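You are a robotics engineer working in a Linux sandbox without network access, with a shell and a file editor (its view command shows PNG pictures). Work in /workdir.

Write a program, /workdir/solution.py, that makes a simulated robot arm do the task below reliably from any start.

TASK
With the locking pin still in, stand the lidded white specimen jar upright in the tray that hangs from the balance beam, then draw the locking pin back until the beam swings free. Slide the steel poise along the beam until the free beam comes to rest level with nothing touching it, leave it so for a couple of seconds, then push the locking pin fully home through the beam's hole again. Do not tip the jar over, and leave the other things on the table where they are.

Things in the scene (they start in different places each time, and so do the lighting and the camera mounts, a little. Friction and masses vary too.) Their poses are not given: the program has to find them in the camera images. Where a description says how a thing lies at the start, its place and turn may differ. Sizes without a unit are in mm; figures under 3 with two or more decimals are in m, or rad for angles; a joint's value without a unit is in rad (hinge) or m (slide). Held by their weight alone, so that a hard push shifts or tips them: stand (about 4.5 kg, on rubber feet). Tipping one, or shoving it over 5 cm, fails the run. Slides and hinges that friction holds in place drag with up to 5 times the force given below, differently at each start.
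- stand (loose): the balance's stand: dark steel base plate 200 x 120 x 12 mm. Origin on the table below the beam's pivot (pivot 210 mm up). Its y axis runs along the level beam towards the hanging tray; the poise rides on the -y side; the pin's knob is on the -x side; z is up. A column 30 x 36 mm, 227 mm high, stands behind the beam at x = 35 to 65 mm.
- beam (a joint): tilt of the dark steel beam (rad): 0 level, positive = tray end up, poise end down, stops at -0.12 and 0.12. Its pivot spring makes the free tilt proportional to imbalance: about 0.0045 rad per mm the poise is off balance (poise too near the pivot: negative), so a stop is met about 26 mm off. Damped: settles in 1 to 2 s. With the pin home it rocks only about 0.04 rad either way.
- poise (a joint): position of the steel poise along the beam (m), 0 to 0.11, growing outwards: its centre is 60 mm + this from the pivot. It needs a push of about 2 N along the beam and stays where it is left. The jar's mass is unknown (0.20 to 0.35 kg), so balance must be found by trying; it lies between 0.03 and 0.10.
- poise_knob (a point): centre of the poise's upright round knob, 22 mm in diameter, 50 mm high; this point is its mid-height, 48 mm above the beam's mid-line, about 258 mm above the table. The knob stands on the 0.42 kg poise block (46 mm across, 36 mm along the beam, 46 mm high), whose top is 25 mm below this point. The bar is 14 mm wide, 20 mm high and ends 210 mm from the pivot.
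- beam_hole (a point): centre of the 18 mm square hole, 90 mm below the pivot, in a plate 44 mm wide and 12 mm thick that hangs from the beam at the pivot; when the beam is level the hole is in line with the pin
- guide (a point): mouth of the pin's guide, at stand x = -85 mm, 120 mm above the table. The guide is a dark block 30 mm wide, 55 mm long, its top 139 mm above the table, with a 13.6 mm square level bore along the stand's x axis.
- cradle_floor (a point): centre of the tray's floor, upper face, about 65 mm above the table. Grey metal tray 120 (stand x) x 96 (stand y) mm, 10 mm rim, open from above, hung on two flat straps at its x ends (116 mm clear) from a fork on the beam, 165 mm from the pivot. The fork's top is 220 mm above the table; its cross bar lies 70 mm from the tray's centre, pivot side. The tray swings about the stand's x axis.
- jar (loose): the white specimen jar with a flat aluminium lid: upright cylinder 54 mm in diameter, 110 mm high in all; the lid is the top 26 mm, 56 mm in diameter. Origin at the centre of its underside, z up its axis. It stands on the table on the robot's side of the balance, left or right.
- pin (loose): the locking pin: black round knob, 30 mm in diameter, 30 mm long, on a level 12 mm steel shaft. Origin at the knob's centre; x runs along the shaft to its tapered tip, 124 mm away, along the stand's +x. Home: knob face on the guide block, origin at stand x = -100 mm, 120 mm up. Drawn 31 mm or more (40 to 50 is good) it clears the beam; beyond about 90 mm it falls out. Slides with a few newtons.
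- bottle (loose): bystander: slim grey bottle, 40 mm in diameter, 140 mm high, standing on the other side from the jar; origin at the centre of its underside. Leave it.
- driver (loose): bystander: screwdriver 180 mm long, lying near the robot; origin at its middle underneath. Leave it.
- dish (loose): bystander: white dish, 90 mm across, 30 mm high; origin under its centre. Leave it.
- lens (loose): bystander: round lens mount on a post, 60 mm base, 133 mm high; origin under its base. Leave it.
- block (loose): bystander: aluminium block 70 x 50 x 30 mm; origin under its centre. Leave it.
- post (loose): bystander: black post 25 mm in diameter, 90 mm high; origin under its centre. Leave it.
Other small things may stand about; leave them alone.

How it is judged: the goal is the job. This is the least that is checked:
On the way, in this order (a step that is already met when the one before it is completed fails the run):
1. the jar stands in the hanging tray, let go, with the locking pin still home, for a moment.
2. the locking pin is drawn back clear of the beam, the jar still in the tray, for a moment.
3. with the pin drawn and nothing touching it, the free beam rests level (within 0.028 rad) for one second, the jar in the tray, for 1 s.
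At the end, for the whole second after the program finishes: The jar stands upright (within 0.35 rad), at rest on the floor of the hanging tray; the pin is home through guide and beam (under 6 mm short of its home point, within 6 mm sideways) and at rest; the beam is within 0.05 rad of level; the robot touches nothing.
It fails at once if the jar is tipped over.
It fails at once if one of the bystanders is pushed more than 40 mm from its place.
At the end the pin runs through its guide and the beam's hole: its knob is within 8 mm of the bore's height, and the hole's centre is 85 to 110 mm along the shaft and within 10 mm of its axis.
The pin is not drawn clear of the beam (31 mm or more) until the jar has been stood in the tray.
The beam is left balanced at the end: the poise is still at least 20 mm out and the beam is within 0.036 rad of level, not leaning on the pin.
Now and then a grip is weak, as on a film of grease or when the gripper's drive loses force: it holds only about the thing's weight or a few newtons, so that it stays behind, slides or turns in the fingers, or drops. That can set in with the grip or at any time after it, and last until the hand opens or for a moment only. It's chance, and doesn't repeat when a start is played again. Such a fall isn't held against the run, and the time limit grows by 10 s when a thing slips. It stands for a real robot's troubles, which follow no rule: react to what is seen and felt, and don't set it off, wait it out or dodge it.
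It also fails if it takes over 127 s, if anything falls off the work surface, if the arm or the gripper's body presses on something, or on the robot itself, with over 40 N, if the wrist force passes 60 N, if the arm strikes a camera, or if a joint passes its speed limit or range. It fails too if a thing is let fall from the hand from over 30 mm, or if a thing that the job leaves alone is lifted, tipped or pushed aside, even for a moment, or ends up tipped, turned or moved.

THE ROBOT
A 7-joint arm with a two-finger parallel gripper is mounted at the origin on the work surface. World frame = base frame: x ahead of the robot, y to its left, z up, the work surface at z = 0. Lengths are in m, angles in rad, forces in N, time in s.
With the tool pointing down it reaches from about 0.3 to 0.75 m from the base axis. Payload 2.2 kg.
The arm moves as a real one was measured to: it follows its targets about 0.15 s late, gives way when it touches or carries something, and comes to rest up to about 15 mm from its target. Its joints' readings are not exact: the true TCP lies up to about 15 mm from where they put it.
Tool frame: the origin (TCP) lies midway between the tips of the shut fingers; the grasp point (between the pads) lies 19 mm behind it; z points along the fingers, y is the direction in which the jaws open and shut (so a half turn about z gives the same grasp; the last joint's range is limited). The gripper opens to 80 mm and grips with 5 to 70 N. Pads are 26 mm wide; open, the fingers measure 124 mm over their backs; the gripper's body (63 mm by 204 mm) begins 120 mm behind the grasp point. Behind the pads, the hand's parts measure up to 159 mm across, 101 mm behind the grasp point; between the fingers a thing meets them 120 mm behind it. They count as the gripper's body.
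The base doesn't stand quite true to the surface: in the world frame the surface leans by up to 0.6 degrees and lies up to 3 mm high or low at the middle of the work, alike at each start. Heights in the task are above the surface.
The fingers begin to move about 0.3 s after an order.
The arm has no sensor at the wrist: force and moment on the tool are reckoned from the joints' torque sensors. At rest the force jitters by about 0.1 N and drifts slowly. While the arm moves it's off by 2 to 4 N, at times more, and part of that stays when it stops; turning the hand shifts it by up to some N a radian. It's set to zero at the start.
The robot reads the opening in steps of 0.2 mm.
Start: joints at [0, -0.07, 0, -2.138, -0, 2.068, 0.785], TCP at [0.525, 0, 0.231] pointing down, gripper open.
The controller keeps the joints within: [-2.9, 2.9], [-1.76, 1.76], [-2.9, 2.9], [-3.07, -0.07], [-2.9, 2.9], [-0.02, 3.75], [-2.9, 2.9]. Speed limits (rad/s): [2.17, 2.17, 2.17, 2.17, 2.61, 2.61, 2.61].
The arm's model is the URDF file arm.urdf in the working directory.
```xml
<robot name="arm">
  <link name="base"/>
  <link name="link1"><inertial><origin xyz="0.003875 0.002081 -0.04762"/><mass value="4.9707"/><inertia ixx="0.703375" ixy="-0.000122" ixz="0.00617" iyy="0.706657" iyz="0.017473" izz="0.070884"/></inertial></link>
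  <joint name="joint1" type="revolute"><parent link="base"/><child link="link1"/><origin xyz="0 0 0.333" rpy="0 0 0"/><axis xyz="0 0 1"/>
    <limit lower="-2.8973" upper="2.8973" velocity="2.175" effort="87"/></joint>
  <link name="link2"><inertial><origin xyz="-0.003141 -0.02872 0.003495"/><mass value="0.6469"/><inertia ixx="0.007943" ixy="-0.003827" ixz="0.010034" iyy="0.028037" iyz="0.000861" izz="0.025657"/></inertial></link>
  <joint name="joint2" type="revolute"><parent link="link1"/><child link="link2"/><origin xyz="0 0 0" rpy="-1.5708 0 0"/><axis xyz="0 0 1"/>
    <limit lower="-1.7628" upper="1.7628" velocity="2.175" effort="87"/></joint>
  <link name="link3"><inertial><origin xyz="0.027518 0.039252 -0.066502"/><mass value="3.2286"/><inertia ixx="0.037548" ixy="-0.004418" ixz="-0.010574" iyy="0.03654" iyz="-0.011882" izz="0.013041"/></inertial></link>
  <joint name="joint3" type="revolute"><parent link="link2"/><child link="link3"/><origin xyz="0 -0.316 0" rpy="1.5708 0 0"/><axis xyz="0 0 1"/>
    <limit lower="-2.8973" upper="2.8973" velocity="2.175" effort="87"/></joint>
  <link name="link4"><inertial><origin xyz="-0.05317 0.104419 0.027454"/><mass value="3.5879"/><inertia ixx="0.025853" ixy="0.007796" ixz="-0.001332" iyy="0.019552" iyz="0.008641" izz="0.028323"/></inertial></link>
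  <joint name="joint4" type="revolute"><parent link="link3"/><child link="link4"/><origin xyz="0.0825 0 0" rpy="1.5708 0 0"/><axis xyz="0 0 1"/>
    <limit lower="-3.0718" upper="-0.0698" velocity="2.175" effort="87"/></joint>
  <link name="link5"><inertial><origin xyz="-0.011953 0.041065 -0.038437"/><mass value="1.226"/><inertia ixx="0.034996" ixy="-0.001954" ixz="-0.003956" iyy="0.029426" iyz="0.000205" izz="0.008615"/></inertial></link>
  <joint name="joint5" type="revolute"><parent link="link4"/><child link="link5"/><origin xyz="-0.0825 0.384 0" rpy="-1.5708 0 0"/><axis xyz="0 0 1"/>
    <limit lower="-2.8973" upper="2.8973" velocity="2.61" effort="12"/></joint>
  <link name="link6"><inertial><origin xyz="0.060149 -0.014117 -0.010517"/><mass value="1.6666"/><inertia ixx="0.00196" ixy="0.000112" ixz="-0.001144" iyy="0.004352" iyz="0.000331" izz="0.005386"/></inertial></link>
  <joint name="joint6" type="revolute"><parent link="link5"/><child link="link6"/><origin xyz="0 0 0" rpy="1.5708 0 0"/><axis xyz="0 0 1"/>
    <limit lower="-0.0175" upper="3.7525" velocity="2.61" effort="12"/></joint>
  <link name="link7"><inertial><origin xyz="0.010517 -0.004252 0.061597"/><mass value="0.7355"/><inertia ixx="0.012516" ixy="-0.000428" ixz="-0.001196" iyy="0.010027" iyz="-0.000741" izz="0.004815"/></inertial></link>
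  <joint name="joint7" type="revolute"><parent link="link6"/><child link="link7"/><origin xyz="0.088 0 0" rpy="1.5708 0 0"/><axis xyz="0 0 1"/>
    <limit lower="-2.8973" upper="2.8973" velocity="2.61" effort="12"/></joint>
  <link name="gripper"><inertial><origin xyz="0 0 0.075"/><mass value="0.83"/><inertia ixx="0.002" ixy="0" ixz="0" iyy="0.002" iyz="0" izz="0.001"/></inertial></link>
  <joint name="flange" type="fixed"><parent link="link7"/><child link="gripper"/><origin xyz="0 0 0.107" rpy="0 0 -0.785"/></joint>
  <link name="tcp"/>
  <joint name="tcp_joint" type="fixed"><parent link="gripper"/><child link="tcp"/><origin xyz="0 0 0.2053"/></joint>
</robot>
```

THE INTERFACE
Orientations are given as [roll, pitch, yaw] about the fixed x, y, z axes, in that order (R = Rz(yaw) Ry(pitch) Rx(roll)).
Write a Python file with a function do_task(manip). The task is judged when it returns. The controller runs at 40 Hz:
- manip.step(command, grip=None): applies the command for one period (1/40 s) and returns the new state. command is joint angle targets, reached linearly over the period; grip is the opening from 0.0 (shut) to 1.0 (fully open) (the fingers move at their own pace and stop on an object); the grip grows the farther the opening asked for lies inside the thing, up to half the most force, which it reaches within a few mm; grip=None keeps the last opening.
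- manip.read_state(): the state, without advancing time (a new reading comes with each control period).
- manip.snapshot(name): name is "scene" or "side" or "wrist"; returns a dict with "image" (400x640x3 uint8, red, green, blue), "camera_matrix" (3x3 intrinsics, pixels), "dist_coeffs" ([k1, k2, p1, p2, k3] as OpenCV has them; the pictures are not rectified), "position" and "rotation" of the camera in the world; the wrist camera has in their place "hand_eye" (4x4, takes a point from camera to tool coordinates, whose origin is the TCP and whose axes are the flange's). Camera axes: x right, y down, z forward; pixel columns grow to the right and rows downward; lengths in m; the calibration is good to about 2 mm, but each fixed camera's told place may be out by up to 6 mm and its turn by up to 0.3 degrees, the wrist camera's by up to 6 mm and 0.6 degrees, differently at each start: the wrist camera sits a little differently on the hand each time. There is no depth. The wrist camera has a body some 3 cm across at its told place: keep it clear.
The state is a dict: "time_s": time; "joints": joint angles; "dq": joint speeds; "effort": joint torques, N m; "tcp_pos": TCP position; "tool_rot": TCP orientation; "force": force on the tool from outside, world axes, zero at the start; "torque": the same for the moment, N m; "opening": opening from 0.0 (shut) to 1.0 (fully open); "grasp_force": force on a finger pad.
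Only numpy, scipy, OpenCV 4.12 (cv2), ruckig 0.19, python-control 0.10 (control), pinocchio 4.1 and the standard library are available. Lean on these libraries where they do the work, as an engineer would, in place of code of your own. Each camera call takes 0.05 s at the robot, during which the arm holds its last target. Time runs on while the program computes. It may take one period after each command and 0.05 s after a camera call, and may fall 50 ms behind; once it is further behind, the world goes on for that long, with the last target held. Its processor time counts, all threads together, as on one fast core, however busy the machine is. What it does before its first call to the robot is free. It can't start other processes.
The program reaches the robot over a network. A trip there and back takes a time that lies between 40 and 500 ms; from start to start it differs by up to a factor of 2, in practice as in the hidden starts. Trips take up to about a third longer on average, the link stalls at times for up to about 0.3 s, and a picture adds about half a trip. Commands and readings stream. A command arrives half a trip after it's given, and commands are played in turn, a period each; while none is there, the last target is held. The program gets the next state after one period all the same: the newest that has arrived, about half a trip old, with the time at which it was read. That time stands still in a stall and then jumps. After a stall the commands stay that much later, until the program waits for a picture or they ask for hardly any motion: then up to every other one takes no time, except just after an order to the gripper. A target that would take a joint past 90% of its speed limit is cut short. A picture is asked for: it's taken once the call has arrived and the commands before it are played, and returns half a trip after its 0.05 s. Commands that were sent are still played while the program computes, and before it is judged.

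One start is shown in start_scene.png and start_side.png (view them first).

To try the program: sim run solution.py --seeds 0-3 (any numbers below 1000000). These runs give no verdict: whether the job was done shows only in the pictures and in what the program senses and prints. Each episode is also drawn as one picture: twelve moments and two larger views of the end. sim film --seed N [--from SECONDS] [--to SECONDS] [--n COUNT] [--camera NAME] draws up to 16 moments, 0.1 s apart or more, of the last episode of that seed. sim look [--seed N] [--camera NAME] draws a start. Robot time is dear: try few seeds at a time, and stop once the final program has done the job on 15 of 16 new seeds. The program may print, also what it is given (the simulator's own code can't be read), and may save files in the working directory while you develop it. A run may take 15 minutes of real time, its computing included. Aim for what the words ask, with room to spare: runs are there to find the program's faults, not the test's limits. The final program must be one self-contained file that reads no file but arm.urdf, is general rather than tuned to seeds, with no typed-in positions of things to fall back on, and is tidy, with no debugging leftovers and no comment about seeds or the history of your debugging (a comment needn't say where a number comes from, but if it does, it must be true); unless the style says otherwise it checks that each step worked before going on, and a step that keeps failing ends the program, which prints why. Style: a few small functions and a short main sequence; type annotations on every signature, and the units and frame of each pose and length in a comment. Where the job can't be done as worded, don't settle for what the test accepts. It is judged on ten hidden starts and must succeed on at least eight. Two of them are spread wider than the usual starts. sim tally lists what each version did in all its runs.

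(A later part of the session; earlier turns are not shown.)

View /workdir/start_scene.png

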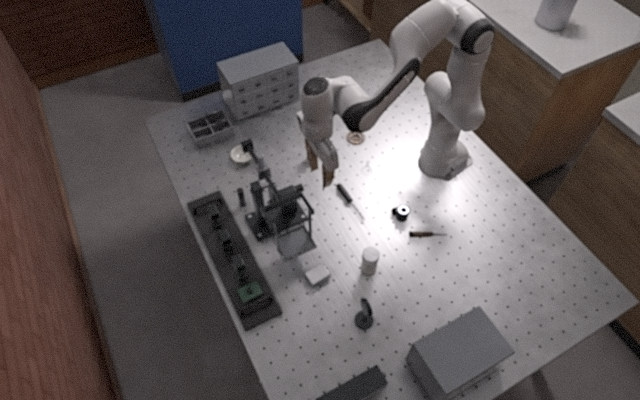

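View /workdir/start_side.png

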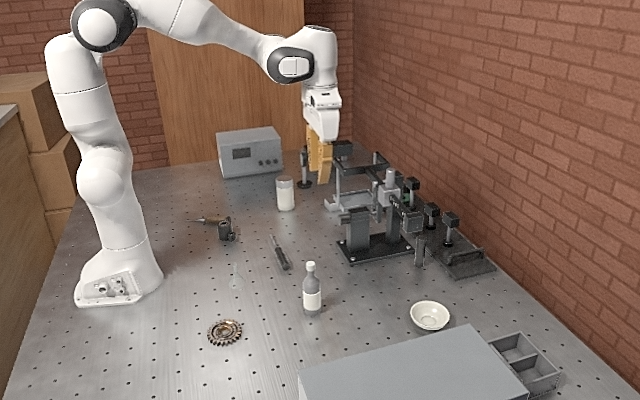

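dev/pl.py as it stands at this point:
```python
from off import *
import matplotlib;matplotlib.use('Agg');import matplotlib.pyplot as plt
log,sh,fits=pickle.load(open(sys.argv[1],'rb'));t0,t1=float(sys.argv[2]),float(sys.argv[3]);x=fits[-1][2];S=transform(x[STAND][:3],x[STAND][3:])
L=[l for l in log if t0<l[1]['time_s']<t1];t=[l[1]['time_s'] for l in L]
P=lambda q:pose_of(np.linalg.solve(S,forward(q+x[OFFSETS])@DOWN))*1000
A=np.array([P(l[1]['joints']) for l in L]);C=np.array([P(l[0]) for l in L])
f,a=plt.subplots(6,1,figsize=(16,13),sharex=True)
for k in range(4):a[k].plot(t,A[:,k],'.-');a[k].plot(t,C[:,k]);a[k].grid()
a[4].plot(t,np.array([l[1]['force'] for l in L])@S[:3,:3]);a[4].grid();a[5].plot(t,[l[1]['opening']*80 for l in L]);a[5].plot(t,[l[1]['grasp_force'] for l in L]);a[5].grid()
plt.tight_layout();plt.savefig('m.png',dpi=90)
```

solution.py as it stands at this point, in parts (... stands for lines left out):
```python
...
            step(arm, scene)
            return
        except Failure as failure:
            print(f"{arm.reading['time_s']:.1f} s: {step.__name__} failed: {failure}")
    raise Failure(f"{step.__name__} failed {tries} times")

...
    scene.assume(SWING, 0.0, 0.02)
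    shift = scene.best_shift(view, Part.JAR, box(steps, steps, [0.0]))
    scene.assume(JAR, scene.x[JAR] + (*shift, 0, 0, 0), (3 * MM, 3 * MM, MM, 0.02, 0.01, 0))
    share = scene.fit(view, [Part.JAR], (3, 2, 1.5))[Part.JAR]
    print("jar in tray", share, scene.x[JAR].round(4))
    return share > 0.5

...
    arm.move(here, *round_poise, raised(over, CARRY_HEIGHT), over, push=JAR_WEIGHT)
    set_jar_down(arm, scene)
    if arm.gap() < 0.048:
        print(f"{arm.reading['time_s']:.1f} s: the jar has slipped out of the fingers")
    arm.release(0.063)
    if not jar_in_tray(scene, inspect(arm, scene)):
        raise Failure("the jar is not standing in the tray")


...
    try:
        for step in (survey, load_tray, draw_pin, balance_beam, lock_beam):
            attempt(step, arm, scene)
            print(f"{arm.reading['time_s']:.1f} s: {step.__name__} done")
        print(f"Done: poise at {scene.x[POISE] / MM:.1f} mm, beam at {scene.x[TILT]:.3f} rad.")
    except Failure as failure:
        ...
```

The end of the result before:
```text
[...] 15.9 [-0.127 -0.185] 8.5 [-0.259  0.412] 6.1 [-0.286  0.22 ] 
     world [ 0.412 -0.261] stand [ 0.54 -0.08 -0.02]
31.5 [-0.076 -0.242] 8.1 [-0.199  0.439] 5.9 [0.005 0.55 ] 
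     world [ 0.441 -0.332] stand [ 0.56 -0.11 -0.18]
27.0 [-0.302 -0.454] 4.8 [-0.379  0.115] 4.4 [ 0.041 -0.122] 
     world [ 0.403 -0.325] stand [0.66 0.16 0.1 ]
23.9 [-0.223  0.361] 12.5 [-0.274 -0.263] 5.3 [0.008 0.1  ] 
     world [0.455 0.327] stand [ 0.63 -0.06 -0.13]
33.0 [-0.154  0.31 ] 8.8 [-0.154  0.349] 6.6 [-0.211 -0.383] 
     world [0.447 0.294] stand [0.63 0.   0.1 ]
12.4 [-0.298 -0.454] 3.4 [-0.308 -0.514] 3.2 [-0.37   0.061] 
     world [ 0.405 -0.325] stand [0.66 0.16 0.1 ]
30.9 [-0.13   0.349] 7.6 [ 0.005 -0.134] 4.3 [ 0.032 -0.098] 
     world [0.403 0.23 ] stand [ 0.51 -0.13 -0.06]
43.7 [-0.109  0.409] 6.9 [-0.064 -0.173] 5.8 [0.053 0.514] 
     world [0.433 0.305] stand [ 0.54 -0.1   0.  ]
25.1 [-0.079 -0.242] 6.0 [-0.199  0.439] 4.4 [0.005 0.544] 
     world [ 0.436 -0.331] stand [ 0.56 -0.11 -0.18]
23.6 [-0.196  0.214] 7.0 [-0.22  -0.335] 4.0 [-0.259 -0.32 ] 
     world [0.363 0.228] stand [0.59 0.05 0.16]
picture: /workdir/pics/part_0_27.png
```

View /workdir/pics/part_0_27.png

```bash
cd /workdir; python dev/pl.py data/r_3878.pkl 11 50
```

View /workdir/m.png

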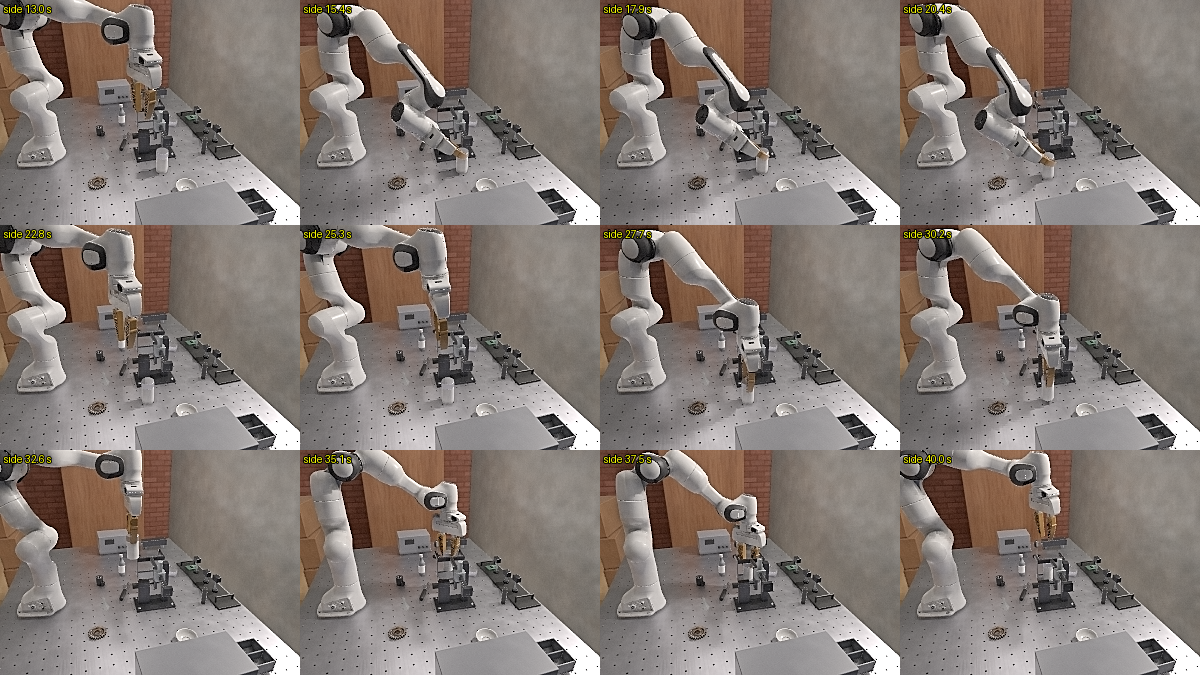

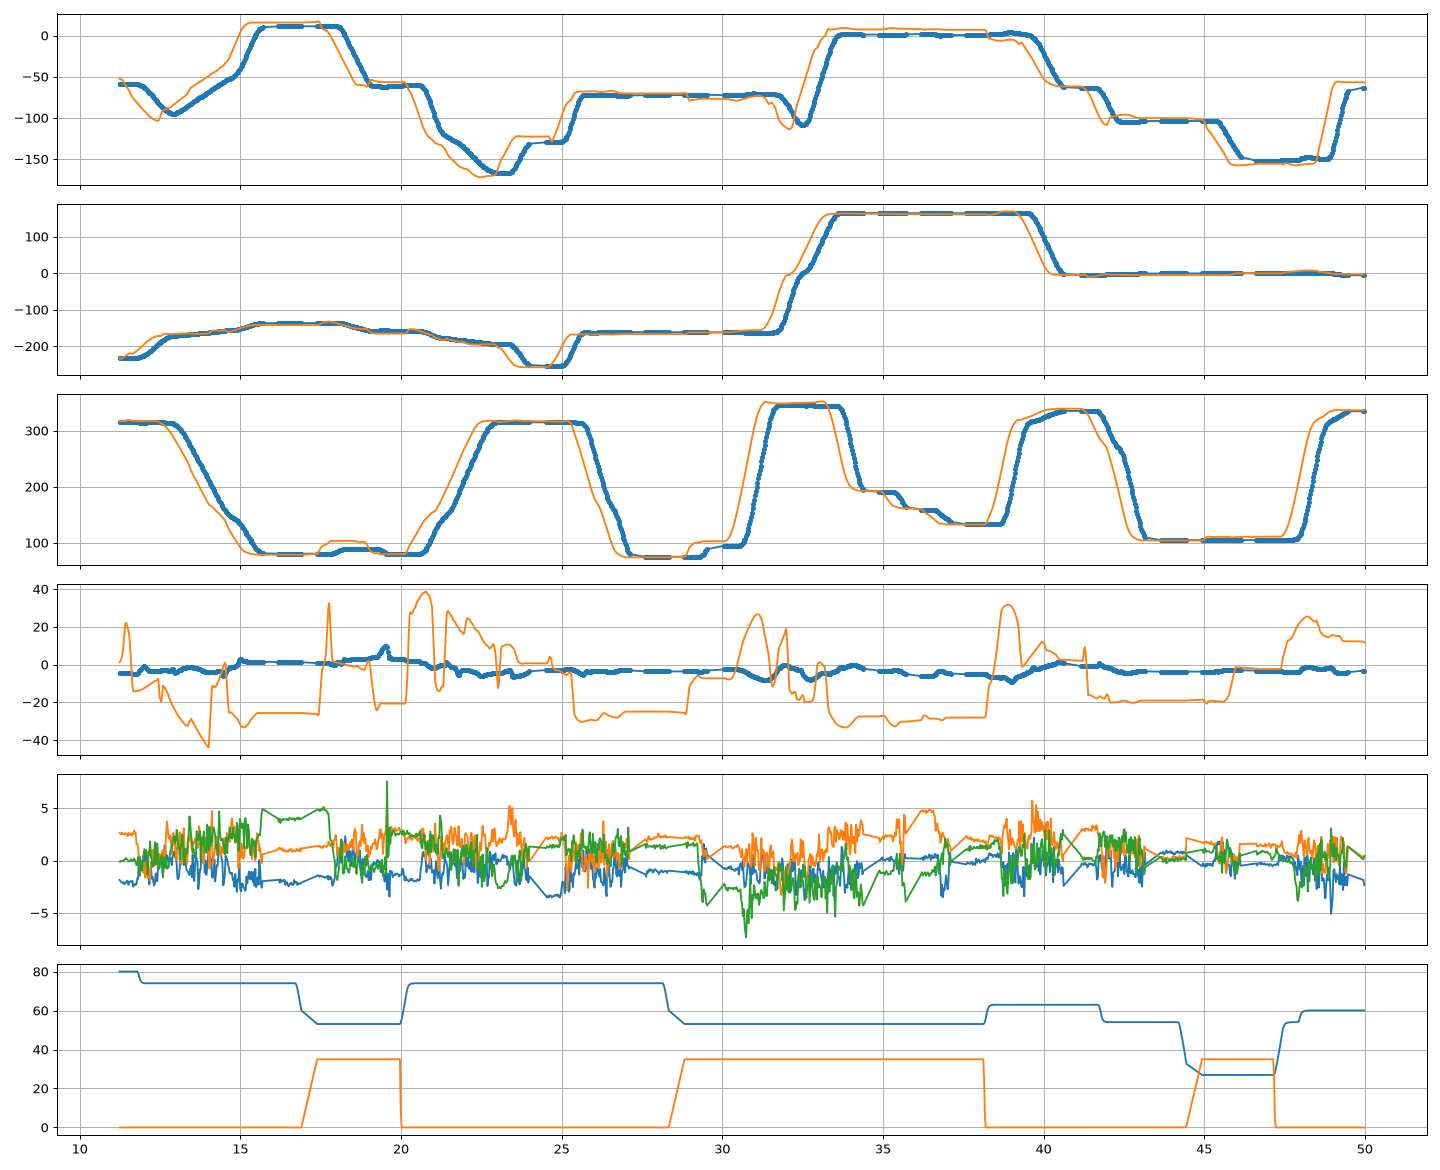

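```bash
cd /workdir; cp solution.py dev/v3_debug.py; python - <<'E'
import re
s=open('solution.py').read()
def sub(a,b):
    global s
    assert s.count(a)==1,(a,s.count(a));s=s.replace(a,b)
keep=('failed: {failure}','is weak','slipped out','Stopped','Done:','__name__} done')
s=''.join(l for l in s.splitlines(True) if 'print(' not in l or any(k in l for k in keep))
sub('''    share = scene.fit(view, [Part.JAR], (3, 2, 1.5))[Part.JAR]
    return share > 0.5''','''    return scene.fit(view, [Part.JAR], (3, 2, 1.5))[Part.JAR] > 0.5''')
sub('''    if not jar_in_tray(scene, inspect(arm, scene)):
        raise Failure("the jar is not''','''    if not jar_in_tray(scene, inspect(arm, scene)) or scene.x[TILT] > 0.02:  # an empty tray hangs high
        raise Failure("the jar is not''')
s=s.replace("0.054","0.048")
open('solution.py','w').write(s)
E
cat -n solution.py | sed -n '1,140p'; awk 'length>120{print FILENAME": "FNR": "length}' solution.py; wc -l solution.py
```

```bash
cd /workdir; sed -n '/^def without_known_parts/,$p' solution.py
```

```text
     1	"""Weigh the specimen jar on the beam balance.
     2	
     3	The balance, the jar and the fingers are modelled as convex solids. Their outlines are fitted to
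     4	the wrist camera's pictures by an iterated Kalman filter, which also calibrates the joint readings
     5	and the camera's mount. The arm is driven with its friction and lag fed forward.
     6	
     7	Lengths are in m and angles in rad unless a comment says mm. A "hand pose" is the TCP's x, y, z,
     8	roll, pitch, yaw in the stand's frame; zero angles mean fingers down, jaws opening along the beam
     9	and the camera on the +x side.
    10	"""
    11	from __future__ import annotations
    12	
    13	import copy
    14	import itertools
    15	from dataclasses import dataclass
    16	from enum import IntEnum
    17	from typing import Any, Callable, Optional, Sequence
    18	
    19	import cv2
    20	import numpy as np
    21	import pinocchio as pino
    22	import ruckig
    23	from scipy.spatial import ConvexHull
    24	
    25	Array = np.ndarray
    26	Reading = dict[str, Any]
    27	Numbers = Sequence[float] | Array
    28	MM = 1e-3
    29	
    30	
    31	class Failure(Exception):
    32	    """A step did not work; the message says why."""
    33	
    34	
    35	# ------------------------------------------------------------------------------------ kinematics
    36	
    37	ROBOT = pino.buildModelFromUrdf("arm.urdf")
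    38	ROBOT_DATA = ROBOT.createData()
    39	TCP, FLANGE = ROBOT.getFrameId("tcp"), ROBOT.getFrameId("gripper")
    40	PERIOD = 1 / 40  # s
    41	FULL_OPENING = 0.080  # m between the pads
    42	DOWN = np.diag([1.0, -1.0, -1.0, 1.0])  # turns a z-up frame into the tool's, fingers down
    43	
    44	
    45	def transform(xyz: Numbers, rpy: Numbers = (0.0, 0.0, 0.0)) -> Array:
    46	    """4x4 transform from a shift (m) and roll, pitch, yaw (rad)."""
    47	    return pino.SE3(pino.rpy.rpyToMatrix(*map(float, rpy)), np.array(xyz, float)).homogeneous
    48	
    49	
    50	def pose_of(matrix: Array) -> Array:
    51	    """x, y, z (m) and roll, pitch, yaw (rad) of a 4x4 transform."""
    52	    return np.r_[matrix[:3, 3], pino.rpy.matrixToRpy(matrix[:3, :3])]
    53	
    54	
    55	def apply(matrix: Array, points: Array) -> Array:
    56	    """Points (m) moved by a 4x4 transform."""
    57	    return points @ matrix[:3, :3].T + matrix[:3, 3]
    58	
    59	
    60	def forward(joints: Array) -> Array:
    61	    """The tool's 4x4 pose in the world (m)."""
    62	    pino.framesForwardKinematics(ROBOT, ROBOT_DATA, joints)
    63	    return ROBOT_DATA.oMf[TCP].homogeneous
    64	
    65	
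    66	def jacobian(joints: Array, frame: int) -> Array:
    67	    """6x7 Jacobian of a frame of the arm, in world axes."""
    68	    return pino.computeFrameJacobian(ROBOT, ROBOT_DATA, joints, frame, pino.LOCAL_WORLD_ALIGNED)
    69	
    70	
    71	def inverse(target: Array, guess: Array) -> Array:
    72	    """Joints near `guess` that put the tool at `target` (4x4, world, m).
    73	
    74	    The spare joint is used, a little per call, to keep joints 3 and 5 near zero.
    75	    """
    76	    joints, weights = guess.copy(), np.array([0, 0, 1.0, 0, 0.3, 0, 0])
    77	    spare = np.linalg.svd(jacobian(joints, TCP))[2][-1]
    78	    joints -= spare * np.clip(0.15 * (spare * weights) @ joints / ((spare * weights) @ spare), -0.01, 0.01)
    79	    for _ in range(30):
    80	        now = forward(joints)
    81	        error = np.r_[target[:3, 3] - now[:3, 3], pino.log3(target[:3, :3] @ now[:3, :3].T)]
    82	        if np.abs(error).max() < 1e-5:
    83	            if np.all((joints > ROBOT.lowerPositionLimit + 0.06) & (joints < ROBOT.upperPositionLimit - 0.06)):
    84	                return joints
    85	            break
    86	        joints += np.linalg.lstsq(jacobian(joints, TCP), error)[0]
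    87	    raise Failure(f"the point {target[:3, 3].round(3)} is out of the arm's reach")
    88	
    89	
    90	def within_reach(target: Array) -> Array:
    91	    """A tool pose (4x4, world, m), leaned about its TCP if the elbow would be too straight or too folded."""
    92	    outwards = np.array([*target[:2, 3], 0.0]) / np.linalg.norm(target[:2, 3])
    93	    sideways = np.cross(outwards, (0, 0, 1))
    94	    wrist = target[:3, 3] - 0.312 * target[:3, 2] - 0.088 * np.cross(sideways, target[:3, 2])  # m, world
    95	    span = np.linalg.norm(wrist - (0, 0, 0.333))  # m from the shoulder
    96	    leaned = target.copy()
    97	    leaned[:3, :3] = pino.exp3(sideways * (span - np.clip(span, 0.24, 0.695)) / 0.3) @ target[:3, :3]
    98	    return leaned
    99	
   100	
   101	def blended_path(poses: Sequence[Numbers], speed: float) -> Array:
   102	    """One hand pose per period along straight, jerk-limited legs (m/s) with rounded corners."""
   103	    legs, start, length = [], 0, 0
   104	    for here, there in zip(poses, poses[1:]):
   105	        wish, leg = ruckig.InputParameter(6), ruckig.Trajectory(6)
   106	        wish.synchronization = ruckig.Synchronization.Phase
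   107	        wish.target_position = list(np.subtract(there, here))
   108	        wish.max_velocity = [speed] * 3 + [0.8] * 3
   109	        wish.max_acceleration = [0.9] * 3 + [2.5] * 3
   110	        wish.max_jerk = [4.0] * 3 + [12.0] * 3
   111	        ruckig.Ruckig(6).calculate(wish, leg)
   112	        count = int(leg.duration / PERIOD) + 1
   113	        shifts = [leg.at_time(leg.duration * k / count)[0] for k in range(count + 1)]
   114	        legs.append((start, np.diff(shifts, axis=0)))
   115	        length = max(length, start + count)
   116	        start += max(count - 12, count // 2)
   117	    steps = np.zeros((length, 6))
   118	    for start, leg_steps in legs:
   119	        steps[start:start + len(leg_steps)] += leg_steps
   120	    return np.cumsum(steps, axis=0) + poses[0]
   121	
   122	
   123	# ------------------------------------------------------------------------- shapes of the things
   124	
   125	EDGE_STEP = 4 * MM  # m between the points along an edge
   126	
   127	
   128	class Part(IntEnum):
   129	    """The rigid parts that the wrist camera sees."""
   130	    STAND, BEAM, POISE, TRAY, PIN, JAR, FINGER_A, FINGER_B = range(8)
   131	
   132	
   133	@dataclass
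   134	class Solid:
   135	    """A convex solid fixed to a part, with points along its edges (m, the part's frame)."""
   136	    part: Part
   137	    dark: bool
   138	    corners: Array
   139	    planes: Array  # outward normal and offset of each face
   140	    points: Array
solution.py: 267: 124
solution.py: 522: 122
solution.py: 686: 122
solution.py: 740: 125
solution.py: 750: 123
1075 solution.py
```

```text
def without_known_parts(scene: Scene, view: View) -> View:
    """A copy of the view with no gradient on the balance and the fingers."""
    frames, mask, blanked = scene.frames(view), np.zeros(view.grey.shape, np.uint8), copy.copy(view)
    for body in SOLIDS:
        if body.part != Part.JAR:
            corners = view.project(apply(frames[body.part], body.corners))
            cv2.fillConvexPoly(mask, cv2.convexHull(corners.round().astype(np.int32)), 1)
    blanked.gradient = np.where(cv2.dilate(mask, np.ones((7, 7)))[..., None], np.float32(0), view.gradient)
    return blanked


def lightness(scene: Scene, view: View, base: Array) -> float:
    """Brightness of the foot of a thing at `base` (m, stand frame) over the table's around it; 0 if unseen."""
    stand = scene.frames(view)[Part.STAND]
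    foot, table = (view.project(apply(stand, base + cylinder(*ring) * MM)) for ring in ((20, [10]), (55, [0])))
    if not view.shows(foot).all():
        return 0.0
    foot, table = (np.median(cv2.remap(view.grey, np.float32([ring]), None, cv2.INTER_LINEAR, None, cv2.BORDER_REPLICATE))
                   for ring in (foot, table))
    return foot / (table + 1)


def jar_candidates(scene: Scene, views: list[View]) -> list[Array]:
    """Likely places (m, stand frame) of the upright jar on the robot's side of the balance, best first."""
    tile, stand = 0.075, transform(scene.x[STAND][:3], scene.x[STAND][3:])
    steps = np.arange(-tile / 2, tile / 2, 3 * MM)
    shifts, views, found = box(steps, steps, [0.0]), [without_known_parts(scene, view) for view in views], []
    scene.jar_on = "table"
    for centre in box(np.arange(0.03, -0.5, -tile), np.arange(-0.6, 0.61, tile), [0.0]):
        x, y, _ = apply(stand, centre)
        if x < 0.25 or abs(y) > 0.45:
            continue
        scene.x[JAR], scores = (*centre, 0, 0, 0), 0
        for view in views:
            frames = scene.frames(view)
            edges = Edges(*(column[::2] for column in vars(visible_edges(frames, [Part.JAR], [Part.JAR])).values()))
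            scores = scores + support(view, edges, frames, shifts @ frames[Part.STAND, :3, :3].T, faint=0.01)
        found.append((scores.max(), centre + shifts[scores.argmax()]))
    places = []
    for score, place in sorted(found, key=lambda pair: -pair[0]):
        if (all(np.linalg.norm(place - other) > 0.02 for other in places)
                and max(lightness(scene, view, place) for view in views) > 0.58):
            places.append(place)
    return places


# --------------------------------------------------------------------------------------- the arm

# The arm's controller as a spring and damper per joint and at the flange, fitted to logged moves.
JOINT_STIFFNESS = np.diag([40.0, 30, 50, 25, 35, 25, 10])  # N m / rad
HAND_STIFFNESS = np.diag([750.0] * 3 + [15.0] * 3)  # N / m, N m / rad
JOINT_DAMPING = np.diag([5.0, 6, 4, 5, 3, 2, 1.2])  # N m s / rad
HAND_DAMPING = np.diag([40.0] * 3 + [2.0] * 3)  # N s / m, N m s / rad
JOINT_FRICTION = np.array([0.8, 1.4, 0.65, 0.8, 1.0, 0.9, 0.35])  # N m
HAND_SAG = np.array([0.0, 0.0, 2.2])  # N, world: weight that the controller does not carry
BREAKAWAY = 0.0008  # rad of travel in which a joint's friction builds up
MAX_PUSH = 14.0  # N
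MAX_JOINT_SPEED = 1.3  # rad / s


class Arm:
    """Moves the hand in the stand's frame, by the scene's current calibration."""

    def __init__(self, manip: Any, scene: Scene) -> None:
        self.manip, self.scene = manip, scene
        self.reading: Reading = manip.read_state()
        self.joints = np.array(self.reading["joints"])  # the readings aimed at, rad
        self.drag = np.zeros(7)  # signed share of each joint's friction that is fed forward
        self.push = np.zeros(3)  # N, stand frame: force that the hand is to exert
        self.applied = np.zeros(3)  # N, stand frame: follows `push` smoothly
        self.opening = FULL_OPENING  # m, as ordered

    def stand(self) -> Array:
        """The stand's 4x4 pose in the world (m); the identity until it is found."""
        return transform(self.scene.x[STAND][:3], self.scene.x[STAND][3:])

    def pose(self, joints: Optional[Array] = None) -> Array:
        """The hand pose now, or at the given joint readings."""
        joints = self.reading["joints"] if joints is None else joints
        return pose_of(np.linalg.solve(self.stand(), forward(joints + self.scene.x[OFFSETS]) @ DOWN))

    def gap(self) -> float:
        """Measured distance between the pads (m)."""
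        return self.reading["opening"] * FULL_OPENING

    def stiffness(self) -> Array:
        """The arm's 7x7 stiffness (N m / rad)."""
        flange = jacobian(self.joints, FLANGE)
        return JOINT_STIFFNESS + flange.T @ HAND_STIFFNESS @ flange

    def send(self, speeds: Array = np.zeros(7), accelerations: Array = np.zeros(7)) -> None:
        """Command one period, leading the aim by as much as the arm would fall behind."""
        self.applied += np.clip(self.push - self.applied, -0.8, 0.8)
        flange = jacobian(self.joints, FLANGE)
        torques = (JOINT_FRICTION * self.drag + (JOINT_DAMPING + flange.T @ HAND_DAMPING @ flange) @ speeds
                   + pino.crba(ROBOT, ROBOT_DATA, self.joints) @ accelerations
                   + jacobian(self.joints, TCP)[:3].T @ (self.stand()[:3, :3] @ self.applied + HAND_SAG))
        self.reading = self.manip.step(self.joints + np.linalg.solve(self.stiffness(), torques),
                                       self.opening / FULL_OPENING)

    def hold(self, seconds: float) -> None:
        """Stay in place."""
        for _ in range(round(seconds / PERIOD)):
            self.send()

    def joint_path(self, poses: Sequence[Numbers], speed: float) -> Array:
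        """Joint readings, one row per period, that take the hand through the poses at `speed` (m/s)."""
        offsets, stand, path = self.scene.x[OFFSETS], self.stand(), [self.joints]
        for pose in blended_path([self.pose(self.joints), *poses], speed):
            target = within_reach(stand @ transform(pose[:3], pose[3:]) @ DOWN)
            path.append(inverse(target, path[-1] + offsets) - offsets)
        return np.array(path)

    def can_follow(self, poses: Sequence[Numbers]) -> bool:
        """Whether the hand poses can be passed without a whipping wrist or a tightly folded elbow."""
        try:
            path = self.joint_path(poses, 0.3)
        except Failure:
            return False
        return np.abs(np.diff(path, axis=0)).max() < 2.5 * PERIOD and path[:, 3].min() > -2.92

    def move(self, *poses: Numbers, speed: float = 0.3, push: Numbers = (0.0, 0.0, 0.0)) -> None:
        """Go through hand poses at up to `speed` (m/s), exerting `push` (N, stand frame)."""
        path = self.joint_path(poses, speed)
        stretch = max(np.abs(np.diff(path, axis=0)).max() / PERIOD / MAX_JOINT_SPEED, 1.0)
        ticks = np.arange(-1, len(path) * stretch + 2) / stretch
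        path = np.column_stack([np.interp(ticks, np.arange(len(path)), joint) for joint in path.T])
        speeds, self.push = np.gradient(path, PERIOD, axis=0), np.array(push, float)
        for self.joints, rates, accelerations in zip(path, speeds, np.gradient(speeds, PERIOD, axis=0)):
            self.drag = np.clip(self.drag + np.clip(rates * PERIOD / BREAKAWAY, -0.5, 0.5), -1, 1)
            self.send(rates, accelerations)

    def look(self) -> View:
        """Come to rest and take a wrist picture; by then every command has been played."""
        self.hold(0.1)
        shot = self.manip.snapshot("wrist")
        self.reading = self.manip.read_state()
        return View(shot, self.reading)

    def settle(self, tolerance: Numbers, tries: int = 3) -> View:
        """Push harder until the TCP is within `tolerance` (m, per stand axis) of where it was sent."""
        view = self.look()
        for _ in range(tries):
            error = (self.pose(self.joints) - self.pose())[:3]
            if np.all(np.abs(error) < tolerance):
                break
            tcp = self.stand()[:3, :3].T @ jacobian(self.joints, TCP)[:3]
            yielding = np.linalg.solve(self.stiffness(), tcp.T)
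            force = 0.85 * np.linalg.solve(tcp @ yielding, error)
            self.drag = np.clip(self.drag + yielding @ force / BREAKAWAY, -1, 1)
            self.push = self.push + force
            self.push *= MAX_PUSH / max(np.linalg.norm(self.push), MAX_PUSH)
            self.hold(0.35)
            view = self.look()
        return view

    def grip(self, width: float) -> None:
        """Close the fingers on a thing `width` (m) across, which sinks a little into the pads."""
        travel, self.opening = self.gap() - width, width - 0.012
        self.hold(0.45 + travel / 0.09)
        self.look()
        if not -0.007 < self.gap() - width < 0.004:
            raise Failure(f"the fingers closed to {self.gap() / MM:.0f} mm, not {width / MM:.0f} mm")

    def release(self, opening: float) -> None:
        """Stop pushing and open the fingers to `opening` (m)."""
        self.push, self.opening = np.zeros(3), opening
        self.hold(0.45 + (opening - self.gap()) / 0.09)


# ------------------------------------------------------------------------- getting at the jar

JAR_GRIP = 0.076  # m from the jar's underside up to the TCP
JAR_OPENING = 0.074  # m
JAR_RADIUS = 0.028  # m
SAFE_HEIGHT = 0.315  # m: TCP height at which the empty hand passes over the balance
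ROOM = 0.007  # m that the hand keeps from the balance

# Faces of the open fingers, their holders, the gripper's body and the camera (mm, z-up hand frame).
HAND_HULLS = [ConvexHull(corners * MM).equations for corners in (
    *(FINGER * (1, side, -1) + (0, side * JAR_OPENING / MM / 2, 0) for side in (1, -1)),
    box((-25, 25), (-80, 80), (118, 140)), box((-32, 32), (-102, 102), (139, 300)), box((30, 87), (-12, 32), (165, 230)))]


def hand(position: Numbers, yaw: float = 0.0) -> Array:
    """Hand pose with the fingers straight down and the TCP at `position` (m, stand frame)."""
    return np.array([*position, 0.0, 0.0, yaw])


def raised(pose: Numbers, height: float) -> Array:
    """A hand pose moved to another height (m above the table)."""
    return np.array([*pose[:2], height, *pose[3:]])


def balance_points(scene: Scene, view: View) -> Array:
    """Points along all the balance's edges (m, stand frame)."""
    frames = scene.frames(view)
    frames = np.linalg.inv(frames[Part.STAND]) @ frames
    return np.vstack([apply(frames[body.part], body.points) for body in SOLIDS if body.part < Part.JAR])


def hand_has_room(obstacles: Array, poses: Sequence[Array], room: float) -> bool:
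    """Whether the hand stays `room` (m) from the obstacle points all along its way through the poses."""
    for pose in blended_path(poses, 0.2)[::-3]:
        local = np.linalg.solve(transform(pose[:3], pose[3:]), np.c_[obstacles, np.ones(len(obstacles))].T)
        if any((hull @ local).max(axis=0).min() < room for hull in HAND_HULLS):
            return False
    return True


def jar_room(obstacles: Array, base: Array, height: float) -> float:
    """Sideways room (m) of a jar at `base` (m, stand frame) from the obstacle points below `height`."""
    return np.linalg.norm(obstacles[obstacles[:, 2] < height, :2] - base[:2], axis=1).min() - JAR_RADIUS


def approach(base: Array, lean: float, yaw: float) -> list[Array]:
    """Hand poses from above down to the lid of a jar at `base` (m, stand frame), leaning back by `lean`."""
    pads = transform(base + (0, 0, JAR_GRIP + 0.019), (0, -lean, yaw))
    top, near, grasp = (pose_of(pads @ transform((0, 0, back))) for back in (0.14, 0.07, -0.019))
    return [hand((*top[:2], SAFE_HEIGHT), yaw), near, grasp]


def plan_lift(arm: Arm, obstacles: Array, base: Array, room: float) -> Optional[list[Array]]:
    """An upright approach to a jar at `base` (m, stand frame) that can be lifted straight up, if any."""
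    if jar_room(obstacles, base, np.inf) > room - 2 * MM:
        for yaw in (0.0, 0.4, -0.4, 1.5, -1.5):
            poses = approach(base, 0.0, yaw)
            if hand_has_room(obstacles, poses, room) and arm.can_follow(poses):
                return poses
    return None


def plan_pull(arm: Arm, obstacles: Array, base: Array) -> tuple[list[Array], list[Array]]:
    """Leaning approaches to a jar too close to the balance, and to the nearest free place behind it."""
    least_room = min(jar_room(obstacles, base, 0.13), ROOM) - MM
    for lean, yaw in itertools.product((0.2, 0.35, 0.5, 0.65, 0.8, 0.95), (0.0, 0.3, -0.3, 0.6, -0.6, 0.9, -0.9, 1.2, -1.2)):
        way_in = approach(base, lean, yaw)
        if not hand_has_room(obstacles, way_in, ROOM) or not arm.can_follow(way_in):
            continue
        for distance in np.arange(0.015, 0.17, 0.015):
            place = base - distance * np.array([np.cos(yaw), np.sin(yaw), 0])
            way_out = approach(place, lean, yaw)
            if jar_room(obstacles, place, 0.13) < least_room:
                break
            if plan_lift(arm, obstacles, place, ROOM + 0.004):
                if hand_has_room(obstacles, [way_in[-1], *way_out[::-1]], ROOM) and arm.can_follow(way_in + way_out[::-1]):
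                    return way_in, way_out
                break
    raise Failure("the hand cannot get at the jar")


# -------------------------------------------------------------------------------------- the task

FIRST_VIEW = (0.43, 0.0, 0.45, 0.0, -0.35, 0.0)  # hand pose in the world: sees the table ahead
TABLE_VIEWS = ((0.35, 0.13, 0.37, 0.0, -0.1, 0.0), (0.35, -0.13, 0.37, 0.0, -0.1, 0.0))  # likewise, nearer by
OVERVIEW = (-0.065, -0.005, 0.335, 0.0, -0.3, 0.0)  # hand pose: sees the whole balance from above
SLANT_VIEW = (-0.155, -0.005, 0.320, 0.0, -0.47, 0.0)  # hand pose: shows the beam's tilt best
CARRY_HEIGHT = 0.345  # m: TCP height at which the jar passes over the fork
JAR_WEIGHT = (0.0, 0.0, 2.7)  # N, stand frame: carries a middling jar
TRAY_YAW = 0.7  # rad: the fingers' thick roots fit in the fork only across its corners
PIN_GRIP = np.array([-0.005, 0.0, -0.014])  # m, stand axes: TCP from the knob's centre, clear of the guide
PIN_DRAW = 0.046  # m
POISE_GRIP = 0.035  # m from the beam's mid-line up to the TCP
POISE_LAG = 0.16 * MM  # m per N that the knob trails the hand as the pads give
LEVEL = 0.010  # rad: tilt that counts as level
LEVEL_WHEN_LATE = 0.020  # rad: likewise, once there is no time for another slide
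LATE = 98.0  # s


def attempt(step: Callable[[Arm, Scene], None], arm: Arm, scene: Scene, tries: int = 3) -> None:
    """Run a step until it works."""
    for _ in range(tries):
        try:
            step(arm, scene)
            return
        except Failure as failure:
            print(f"{arm.reading['time_s']:.1f} s: {step.__name__} failed: {failure}")
    raise Failure(f"{step.__name__} failed {tries} times")


def rise_to(arm: Arm, pose: Numbers) -> None:
    """Go to a hand pose above the balance, straight up at first if the hand is low."""
    here = arm.pose(arm.joints)
    arm.move(*([raised(here, SAFE_HEIGHT)] if here[2] < SAFE_HEIGHT - 0.01 else []), pose)


def look_from(arm: Arm, world_pose: Numbers) -> View:
    """Take a picture from a hand pose given in the world."""
    rise_to(arm, pose_of(np.linalg.solve(arm.stand(), transform(world_pose[:3], world_pose[3:]))))
    return arm.look()


def inspect(arm: Arm, scene: Scene, pose: Numbers = OVERVIEW) -> View:
    """Go to a viewing hand pose, if not there yet, and measure the beam, the poise and the pin."""
    arm.opening = max(arm.opening, 0.060)
    if np.abs(arm.pose(arm.joints) - pose)[:3].max() > 0.01:
        rise_to(arm, pose)
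        scene.allow_for_nudge()
    view = arm.look()
    find_tilt(scene, view)
    find_poise(scene, view)
    if pose is OVERVIEW:
        find_pin(scene, view)
    shares = scene.fit(view, RIGID_PARTS, (6, 4, 3, 2, 1.5))
    if shares[[Part.STAND, Part.BEAM, Part.POISE]].min() < 0.3:
        raise Failure("cannot make out the balance")
    return view


def survey(arm: Arm, scene: Scene) -> None:
    """Calibrate the camera, find the balance and confirm it from close by."""
    scene.assume(STAND, 0.0, 0.0)
    view = look_from(arm, FIRST_VIEW)
    find_fingers(scene, view)
    find_balance(scene, view)
    scene.fit(inspect(arm, scene), FINGERS, (3, 2, 1.5))


def jar_in_tray(scene: Scene, view: View) -> bool:
    """Whether the picture shows the jar standing upright on the tray's floor."""
    steps = np.arange(-32, 32.1, 1.5) * MM
    scene.jar_on, scene.x[JAR] = "tray", (0, 0, -TRAY_DROP, 0, 0, 0)
    scene.assume(SWING, 0.0, 0.02)
    shift = scene.best_shift(view, Part.JAR, box(steps, steps, [0.0]))
    scene.assume(JAR, scene.x[JAR] + (*shift, 0, 0, 0), (3 * MM, 3 * MM, MM, 0.02, 0.01, 0))
    return scene.fit(view, [Part.JAR], (3, 2, 1.5))[Part.JAR] > 0.5


def confirm_jar(arm: Arm, scene: Scene, place: Array, earlier: list[View]) -> bool:
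    """Look from close by for the jar standing at `place` (m, stand frame), and refine its position."""
    outwards = np.sign(apply(arm.stand(), place)[1])
    rise_to(arm, (place[0] - 0.06, place[1] + 0.09 * outwards, SAFE_HEIGHT, 0, -0.15, 0))
    scene.assume(JAR, (*place, 0, 0, 0), (4 * MM, 4 * MM, 0, 0, 0, 0))
    shares = [scene.fit(view, [Part.JAR], (4, 3, 2, 1.5))[Part.JAR] for view in (*earlier, arm.look())]
    return shares[-1] > 0.35 and np.mean(sorted(shares)[-3:]) > 0.5


def find_jar(arm: Arm, scene: Scene) -> View:
    """Find the jar standing on the table; returns one of the pictures."""
    arm.opening, views = FULL_OPENING, [arm.look()]
    for pose in TABLE_VIEWS:
        views.append(look_from(arm, pose))
        scene.fit(views[-1], RIGID_PARTS + FINGERS)
    if not any(confirm_jar(arm, scene, place, views) for place in jar_candidates(scene, views)[:3]):
        raise Failure("cannot find the jar standing on the table")
    return views[0]


def measure_held_jar(scene: Scene, view: View) -> bool:
    """Fit the jar's pose in the upright hand; returns whether it is still there."""
    if view.opening < 0.048:
        return False
    before = scene.x[JAR].copy() if scene.jar_on == "hand" else np.array([0, 0, -JAR_GRIP, 0, 0, 0])
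    scene.jar_on, scene.x[JAR] = "hand", (0, 0, -JAR_GRIP - 0.01, 0, 0, 0)
    shifts = box(np.arange(-8, 8.1) * MM, [-MM, 0, MM], np.arange(-24, 16.1) * MM)
    searched, fits = scene.x[JAR] + (*scene.best_shift(view, Part.JAR, shifts), 0, 0, 0), []
    for guess, handicap in ((before, 0.0), (searched, 0.1)):
        scene.assume(JAR, guess, (3 * MM, MM, 3 * MM, 0.005, 0.05, 0))
        fits.append((scene.fit(view, [Part.JAR], (6, 4, 3, 2))[Part.JAR] - handicap, scene.x[JAR].copy()))
    scene.assume(JAR, max(fits, key=lambda fit: fit[0])[1], 0.0)
    return True


def grip_jar(arm: Arm, way_in: list[Array]) -> None:
    """Come down on the jar and close on its lid; backs out again if that fails."""
    arm.opening = JAR_OPENING
    arm.move(*way_in[0 if arm.pose()[2] > 0.12 else -1:], speed=0.2)
    arm.settle([2.5 * MM] * 3)
    try:
        arm.grip(2 * JAR_RADIUS)
    except Failure:
        leave_jar(arm, way_in)
        raise


def leave_jar(arm: Arm, way_in: list[Array]) -> None:
    """Let go of the standing jar and back out along an approach."""
    arm.release(JAR_OPENING)
    arm.move(*way_in[-2::-1], speed=0.2)


def pull_jar_clear(arm: Arm, scene: Scene, obstacles: Array) -> None:
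    """Move the jar out from under the balance with a leaning hand and stand it on the table again."""
    base = scene.x[JAR][:3].copy()
    way_in, way_out = plan_pull(arm, obstacles, base)
    grip_jar(arm, way_in)
    arm.move(*(raised(way[-1], way[-1][2] + 0.008) for way in (way_in, way_out)), speed=0.08, push=JAR_WEIGHT)
    arm.move(way_out[-1])
    leave_jar(arm, way_out)
    if not confirm_jar(arm, scene, base + (way_out[-1] - way_in[-1])[:3], []):
        raise Failure("the jar did not come along")


def pick_jar(arm: Arm, scene: Scene) -> None:
    """Find the jar and lift it just off the table in a firm grip."""
    obstacles = balance_points(scene, find_jar(arm, scene))
    if not plan_lift(arm, obstacles, scene.x[JAR][:3], ROOM):
        pull_jar_clear(arm, scene, obstacles)
    way_in = plan_lift(arm, obstacles, scene.x[JAR][:3], ROOM)
    if not way_in:
        raise Failure("the jar is still too close to the balance")
    for _ in range(3):
        scene.jar_on = "table"
        grip_jar(arm, way_in)
        arm.move(raised(way_in[-1], JAR_GRIP + 0.018), push=JAR_WEIGHT)
        held = measure_held_jar(scene, arm.look())
        slid = -JAR_GRIP - scene.x[JAR][2] if held else 0.018
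        if slid < 0.008 and arm.reading["grasp_force"] > 25:
            return
        print(f"{arm.reading['time_s']:.1f} s: the grip on the jar is weak; taking it again")
        arm.move(raised(way_in[-1], JAR_GRIP + np.clip(slid - 3 * MM, 0, 0.015)))
        arm.release(JAR_OPENING)
    leave_jar(arm, way_in)
    raise Failure("the jar keeps sliding in the fingers")


def pose_to_set_down(scene: Scene, clearance: float) -> Array:
    """Hand pose that holds the jar upright, `clearance` (m) over the middle of the loaded tray."""
    floor = apply(tray_frame(-TILT_LOCKED, 0.0), np.array([0, 0, clearance - TRAY_DROP]))
    return pose_of(transform(floor, (0, 0, TRAY_YAW)) @ np.linalg.inv(transform(scene.x[JAR][:3], scene.x[JAR][3:])))


def set_jar_down(arm: Arm, scene: Scene) -> None:
    """Lower the held jar until it has pressed the beam over against the pin; stops if the jar is gone."""
    view = arm.look()
    if not measure_held_jar(scene, view):
        return
    scene.fit(view, RIGID_PARTS)
    arm.move(pose_to_set_down(scene, 0.025), speed=0.1, push=JAR_WEIGHT)
    view, clearance = arm.settle([2 * MM, 2 * MM, 4 * MM]), -MM
    for _ in range(3):
        if not measure_held_jar(scene, view):
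            return
        arm.move(pose_to_set_down(scene, clearance), speed=0.05, push=arm.push * (1, 1, 0))
        view = arm.look()
        find_tilt(scene, view)
        shares = scene.fit(view, RIGID_PARTS)
        if scene.x[TILT] < -0.03 or shares[Part.BEAM] < 0.45:
            return
        clearance -= min(TRAY_ARM * (scene.x[TILT] + TILT_LOCKED), 0.008)


def load_tray(arm: Arm, scene: Scene) -> None:
    """Stand the jar in the tray and let go of it."""
    pick_jar(arm, scene)
    here, over = raised(arm.pose(arm.joints), CARRY_HEIGHT), pose_to_set_down(scene, 0.055)
    round_poise = [hand((-0.11, y, CARRY_HEIGHT)) for y in (-0.15, 0.0) if here[1] < y - 0.03 and here[0] > -0.15]
    arm.move(here, *round_poise, raised(over, CARRY_HEIGHT), over, push=JAR_WEIGHT)
    set_jar_down(arm, scene)
    if arm.gap() < 0.048:
        print(f"{arm.reading['time_s']:.1f} s: the jar has slipped out of the fingers")
    arm.release(0.063)
    if not jar_in_tray(scene, inspect(arm, scene)) or scene.x[TILT] > 0.02:  # an empty tray hangs high
        raise Failure("the jar is not standing in the tray")


def draw_pin(arm: Arm, scene: Scene) -> None:
    """Pull the pin clear of the beam and leave it in its guide."""
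    grasp, arm.opening = hand(PIN_HOME - (scene.x[DRAWN], 0, scene.x[DROOP]) + PIN_GRIP), 0.048
    try:
        arm.move(raised(grasp, 0.27), grasp, speed=0.25)
        arm.settle([2 * MM, 1.5 * MM, 3 * MM])
        arm.grip(0.030)
        arm.move(hand(PIN_HOME - (PIN_DRAW, 0, 0) + PIN_GRIP), speed=0.06, push=arm.push - (1, 0, 0))
        arm.settle([4 * MM, np.inf, np.inf])
    finally:
        arm.release(0.048)
        inspect(arm, scene)
    if not 0.036 < scene.x[DRAWN] < 0.070:
        raise Failure(f"the pin is {scene.x[DRAWN] / MM:.0f} mm out")


def slide_poise(arm: Arm, scene: Scene, goal: float, drag: float) -> tuple[float, float]:
    """Take the poise by its knob to `goal` (m along its travel), bringing the beam level on the way.

    `drag` is the force (N) it is thought to need. Returns where the hand has left it, and the force felt.
    """
    def on_knob(tilt: float, poise: float, height: float) -> Array:
        return pose_of(poise_frame(tilt, poise) @ transform((0, 0, height)))

    tilt, poise, arm.opening = scene.x[TILT], scene.x[POISE], 0.044
    way = np.sign(goal - poise)
    arm.move(on_knob(tilt, poise, 0.105), on_knob(tilt, poise, POISE_GRIP), speed=0.25)
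    arm.settle([2.5 * MM] * 3)
    try:
        arm.grip(0.022)
        arm.move(on_knob(0.0, goal + way * POISE_LAG * drag, POISE_GRIP), speed=0.05, push=(0, -0.8 * way * drag, 0))
        arm.settle([np.inf, 0.7 * MM, np.inf])
        drag = abs(arm.push[1])
        return -arm.pose()[1] - POISE_ZERO - way * POISE_LAG * drag, drag
    finally:
        arm.release(0.044)


def resting_tilt(arm: Arm, scene: Scene) -> float:
    """The free beam's tilt (rad) once it has stopped swinging."""
    inspect(arm, scene, SLANT_VIEW)
    for _ in range(8):
        before = scene.x[TILT]
        arm.hold(0.2)
        inspect(arm, scene, SLANT_VIEW)
        if abs(scene.x[TILT] - before) < 0.003:
            return scene.x[TILT]
    raise Failure("the beam does not come to rest")


def balance_point(tilt: float, poise: float) -> float:
    """Where the poise should go (m along its travel), from the free tilt (rad) with it at `poise`."""
    goal, low, high = poise - tilt / TILT_PER_METRE, 0.030, 0.100
    if abs(tilt) > TILT_STOP - 0.01:  # on a stop, the tilt only bounds the balance point
        goal = (max(goal, low) + high) / 2 if tilt < 0 else (low + min(goal, high)) / 2
    return float(np.clip(goal, 0.023, 0.107))


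def is_level(arm: Arm, tilt: float, slack: float = 0.0) -> bool:
    """Whether a tilt (rad) is small enough, give or take `slack` (rad)."""
    return abs(tilt) < slack + (LEVEL if arm.reading["time_s"] < LATE else LEVEL_WHEN_LATE)


def balance_beam(arm: Arm, scene: Scene) -> None:
    """Slide the poise until the free beam rests level, and leave it so for a couple of seconds."""
    drag, offset = 2.5, 0.0  # N that the poise needs; m that it ends up beyond where the hand puts it
    tilt = resting_tilt(arm, scene)
    for _ in range(5):
        if not is_level(arm, tilt):
            left_at, drag = slide_poise(arm, scene, balance_point(tilt, scene.x[POISE]) - offset, drag)
            tilt = resting_tilt(arm, scene)
            offset = scene.x[POISE] - left_at if abs(scene.x[POISE] - left_at) < 3 * MM else offset
        if is_level(arm, tilt):
            arm.hold(1.5)
            inspect(arm, scene, SLANT_VIEW)
            tilt = scene.x[TILT]
            if is_level(arm, tilt, slack=0.003):
                return
    raise Failure(f"the beam still tilts by {tilt:.3f} rad")


def lock_beam(arm: Arm, scene: Scene) -> None:
    """Push the pin home with the side of the shut fingers."""
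    touch = hand(PIN_HOME + (-0.028, 0, -0.016))  # half a knob and half a pad behind the knob's centre
    behind, arm.opening = touch - (max(scene.x[DRAWN], PIN_DRAW) + 0.012, 0, 0, 0, 0, 0), 0.0
    arm.move(raised(behind, 0.27), behind, speed=0.25)
    arm.move(touch, speed=0.05)
    for force in (6.0, 12.0, 18.0):
        arm.push = np.array([force, 0.0, 0.0])
        arm.hold(0.4)
        arm.look()
        if arm.pose()[0] > touch[0] - 2 * MM:
            break
    arm.push = np.zeros(3)
    arm.move(arm.pose() - (0.015, 0, 0, 0, 0, 0))
    arm.opening = FULL_OPENING
    view = inspect(arm, scene)
    if scene.x[DRAWN] > 3 * MM:
        raise Failure(f"the pin is still {scene.x[DRAWN] / MM:.0f} mm out")
    if abs(scene.x[TILT]) > 0.028 or not jar_in_tray(scene, view):
        raise Failure("the beam is not level with the jar in its tray")


def do_task(manip: Any) -> None:
    """Load the tray, free the beam, balance it and lock it again."""
    cv2.setNumThreads(1)
    scene = Scene()
    arm = Arm(manip, scene)
    try:
        for step in (survey, load_tray, draw_pin, balance_beam, lock_beam):
            attempt(step, arm, scene)
            print(f"{arm.reading['time_s']:.1f} s: {step.__name__} done")
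        print(f"Done: poise at {scene.x[POISE] / MM:.1f} mm, beam at {scene.x[TILT]:.3f} rad.")
    except Failure as failure:
        print(f"Stopped: {failure}.")
```

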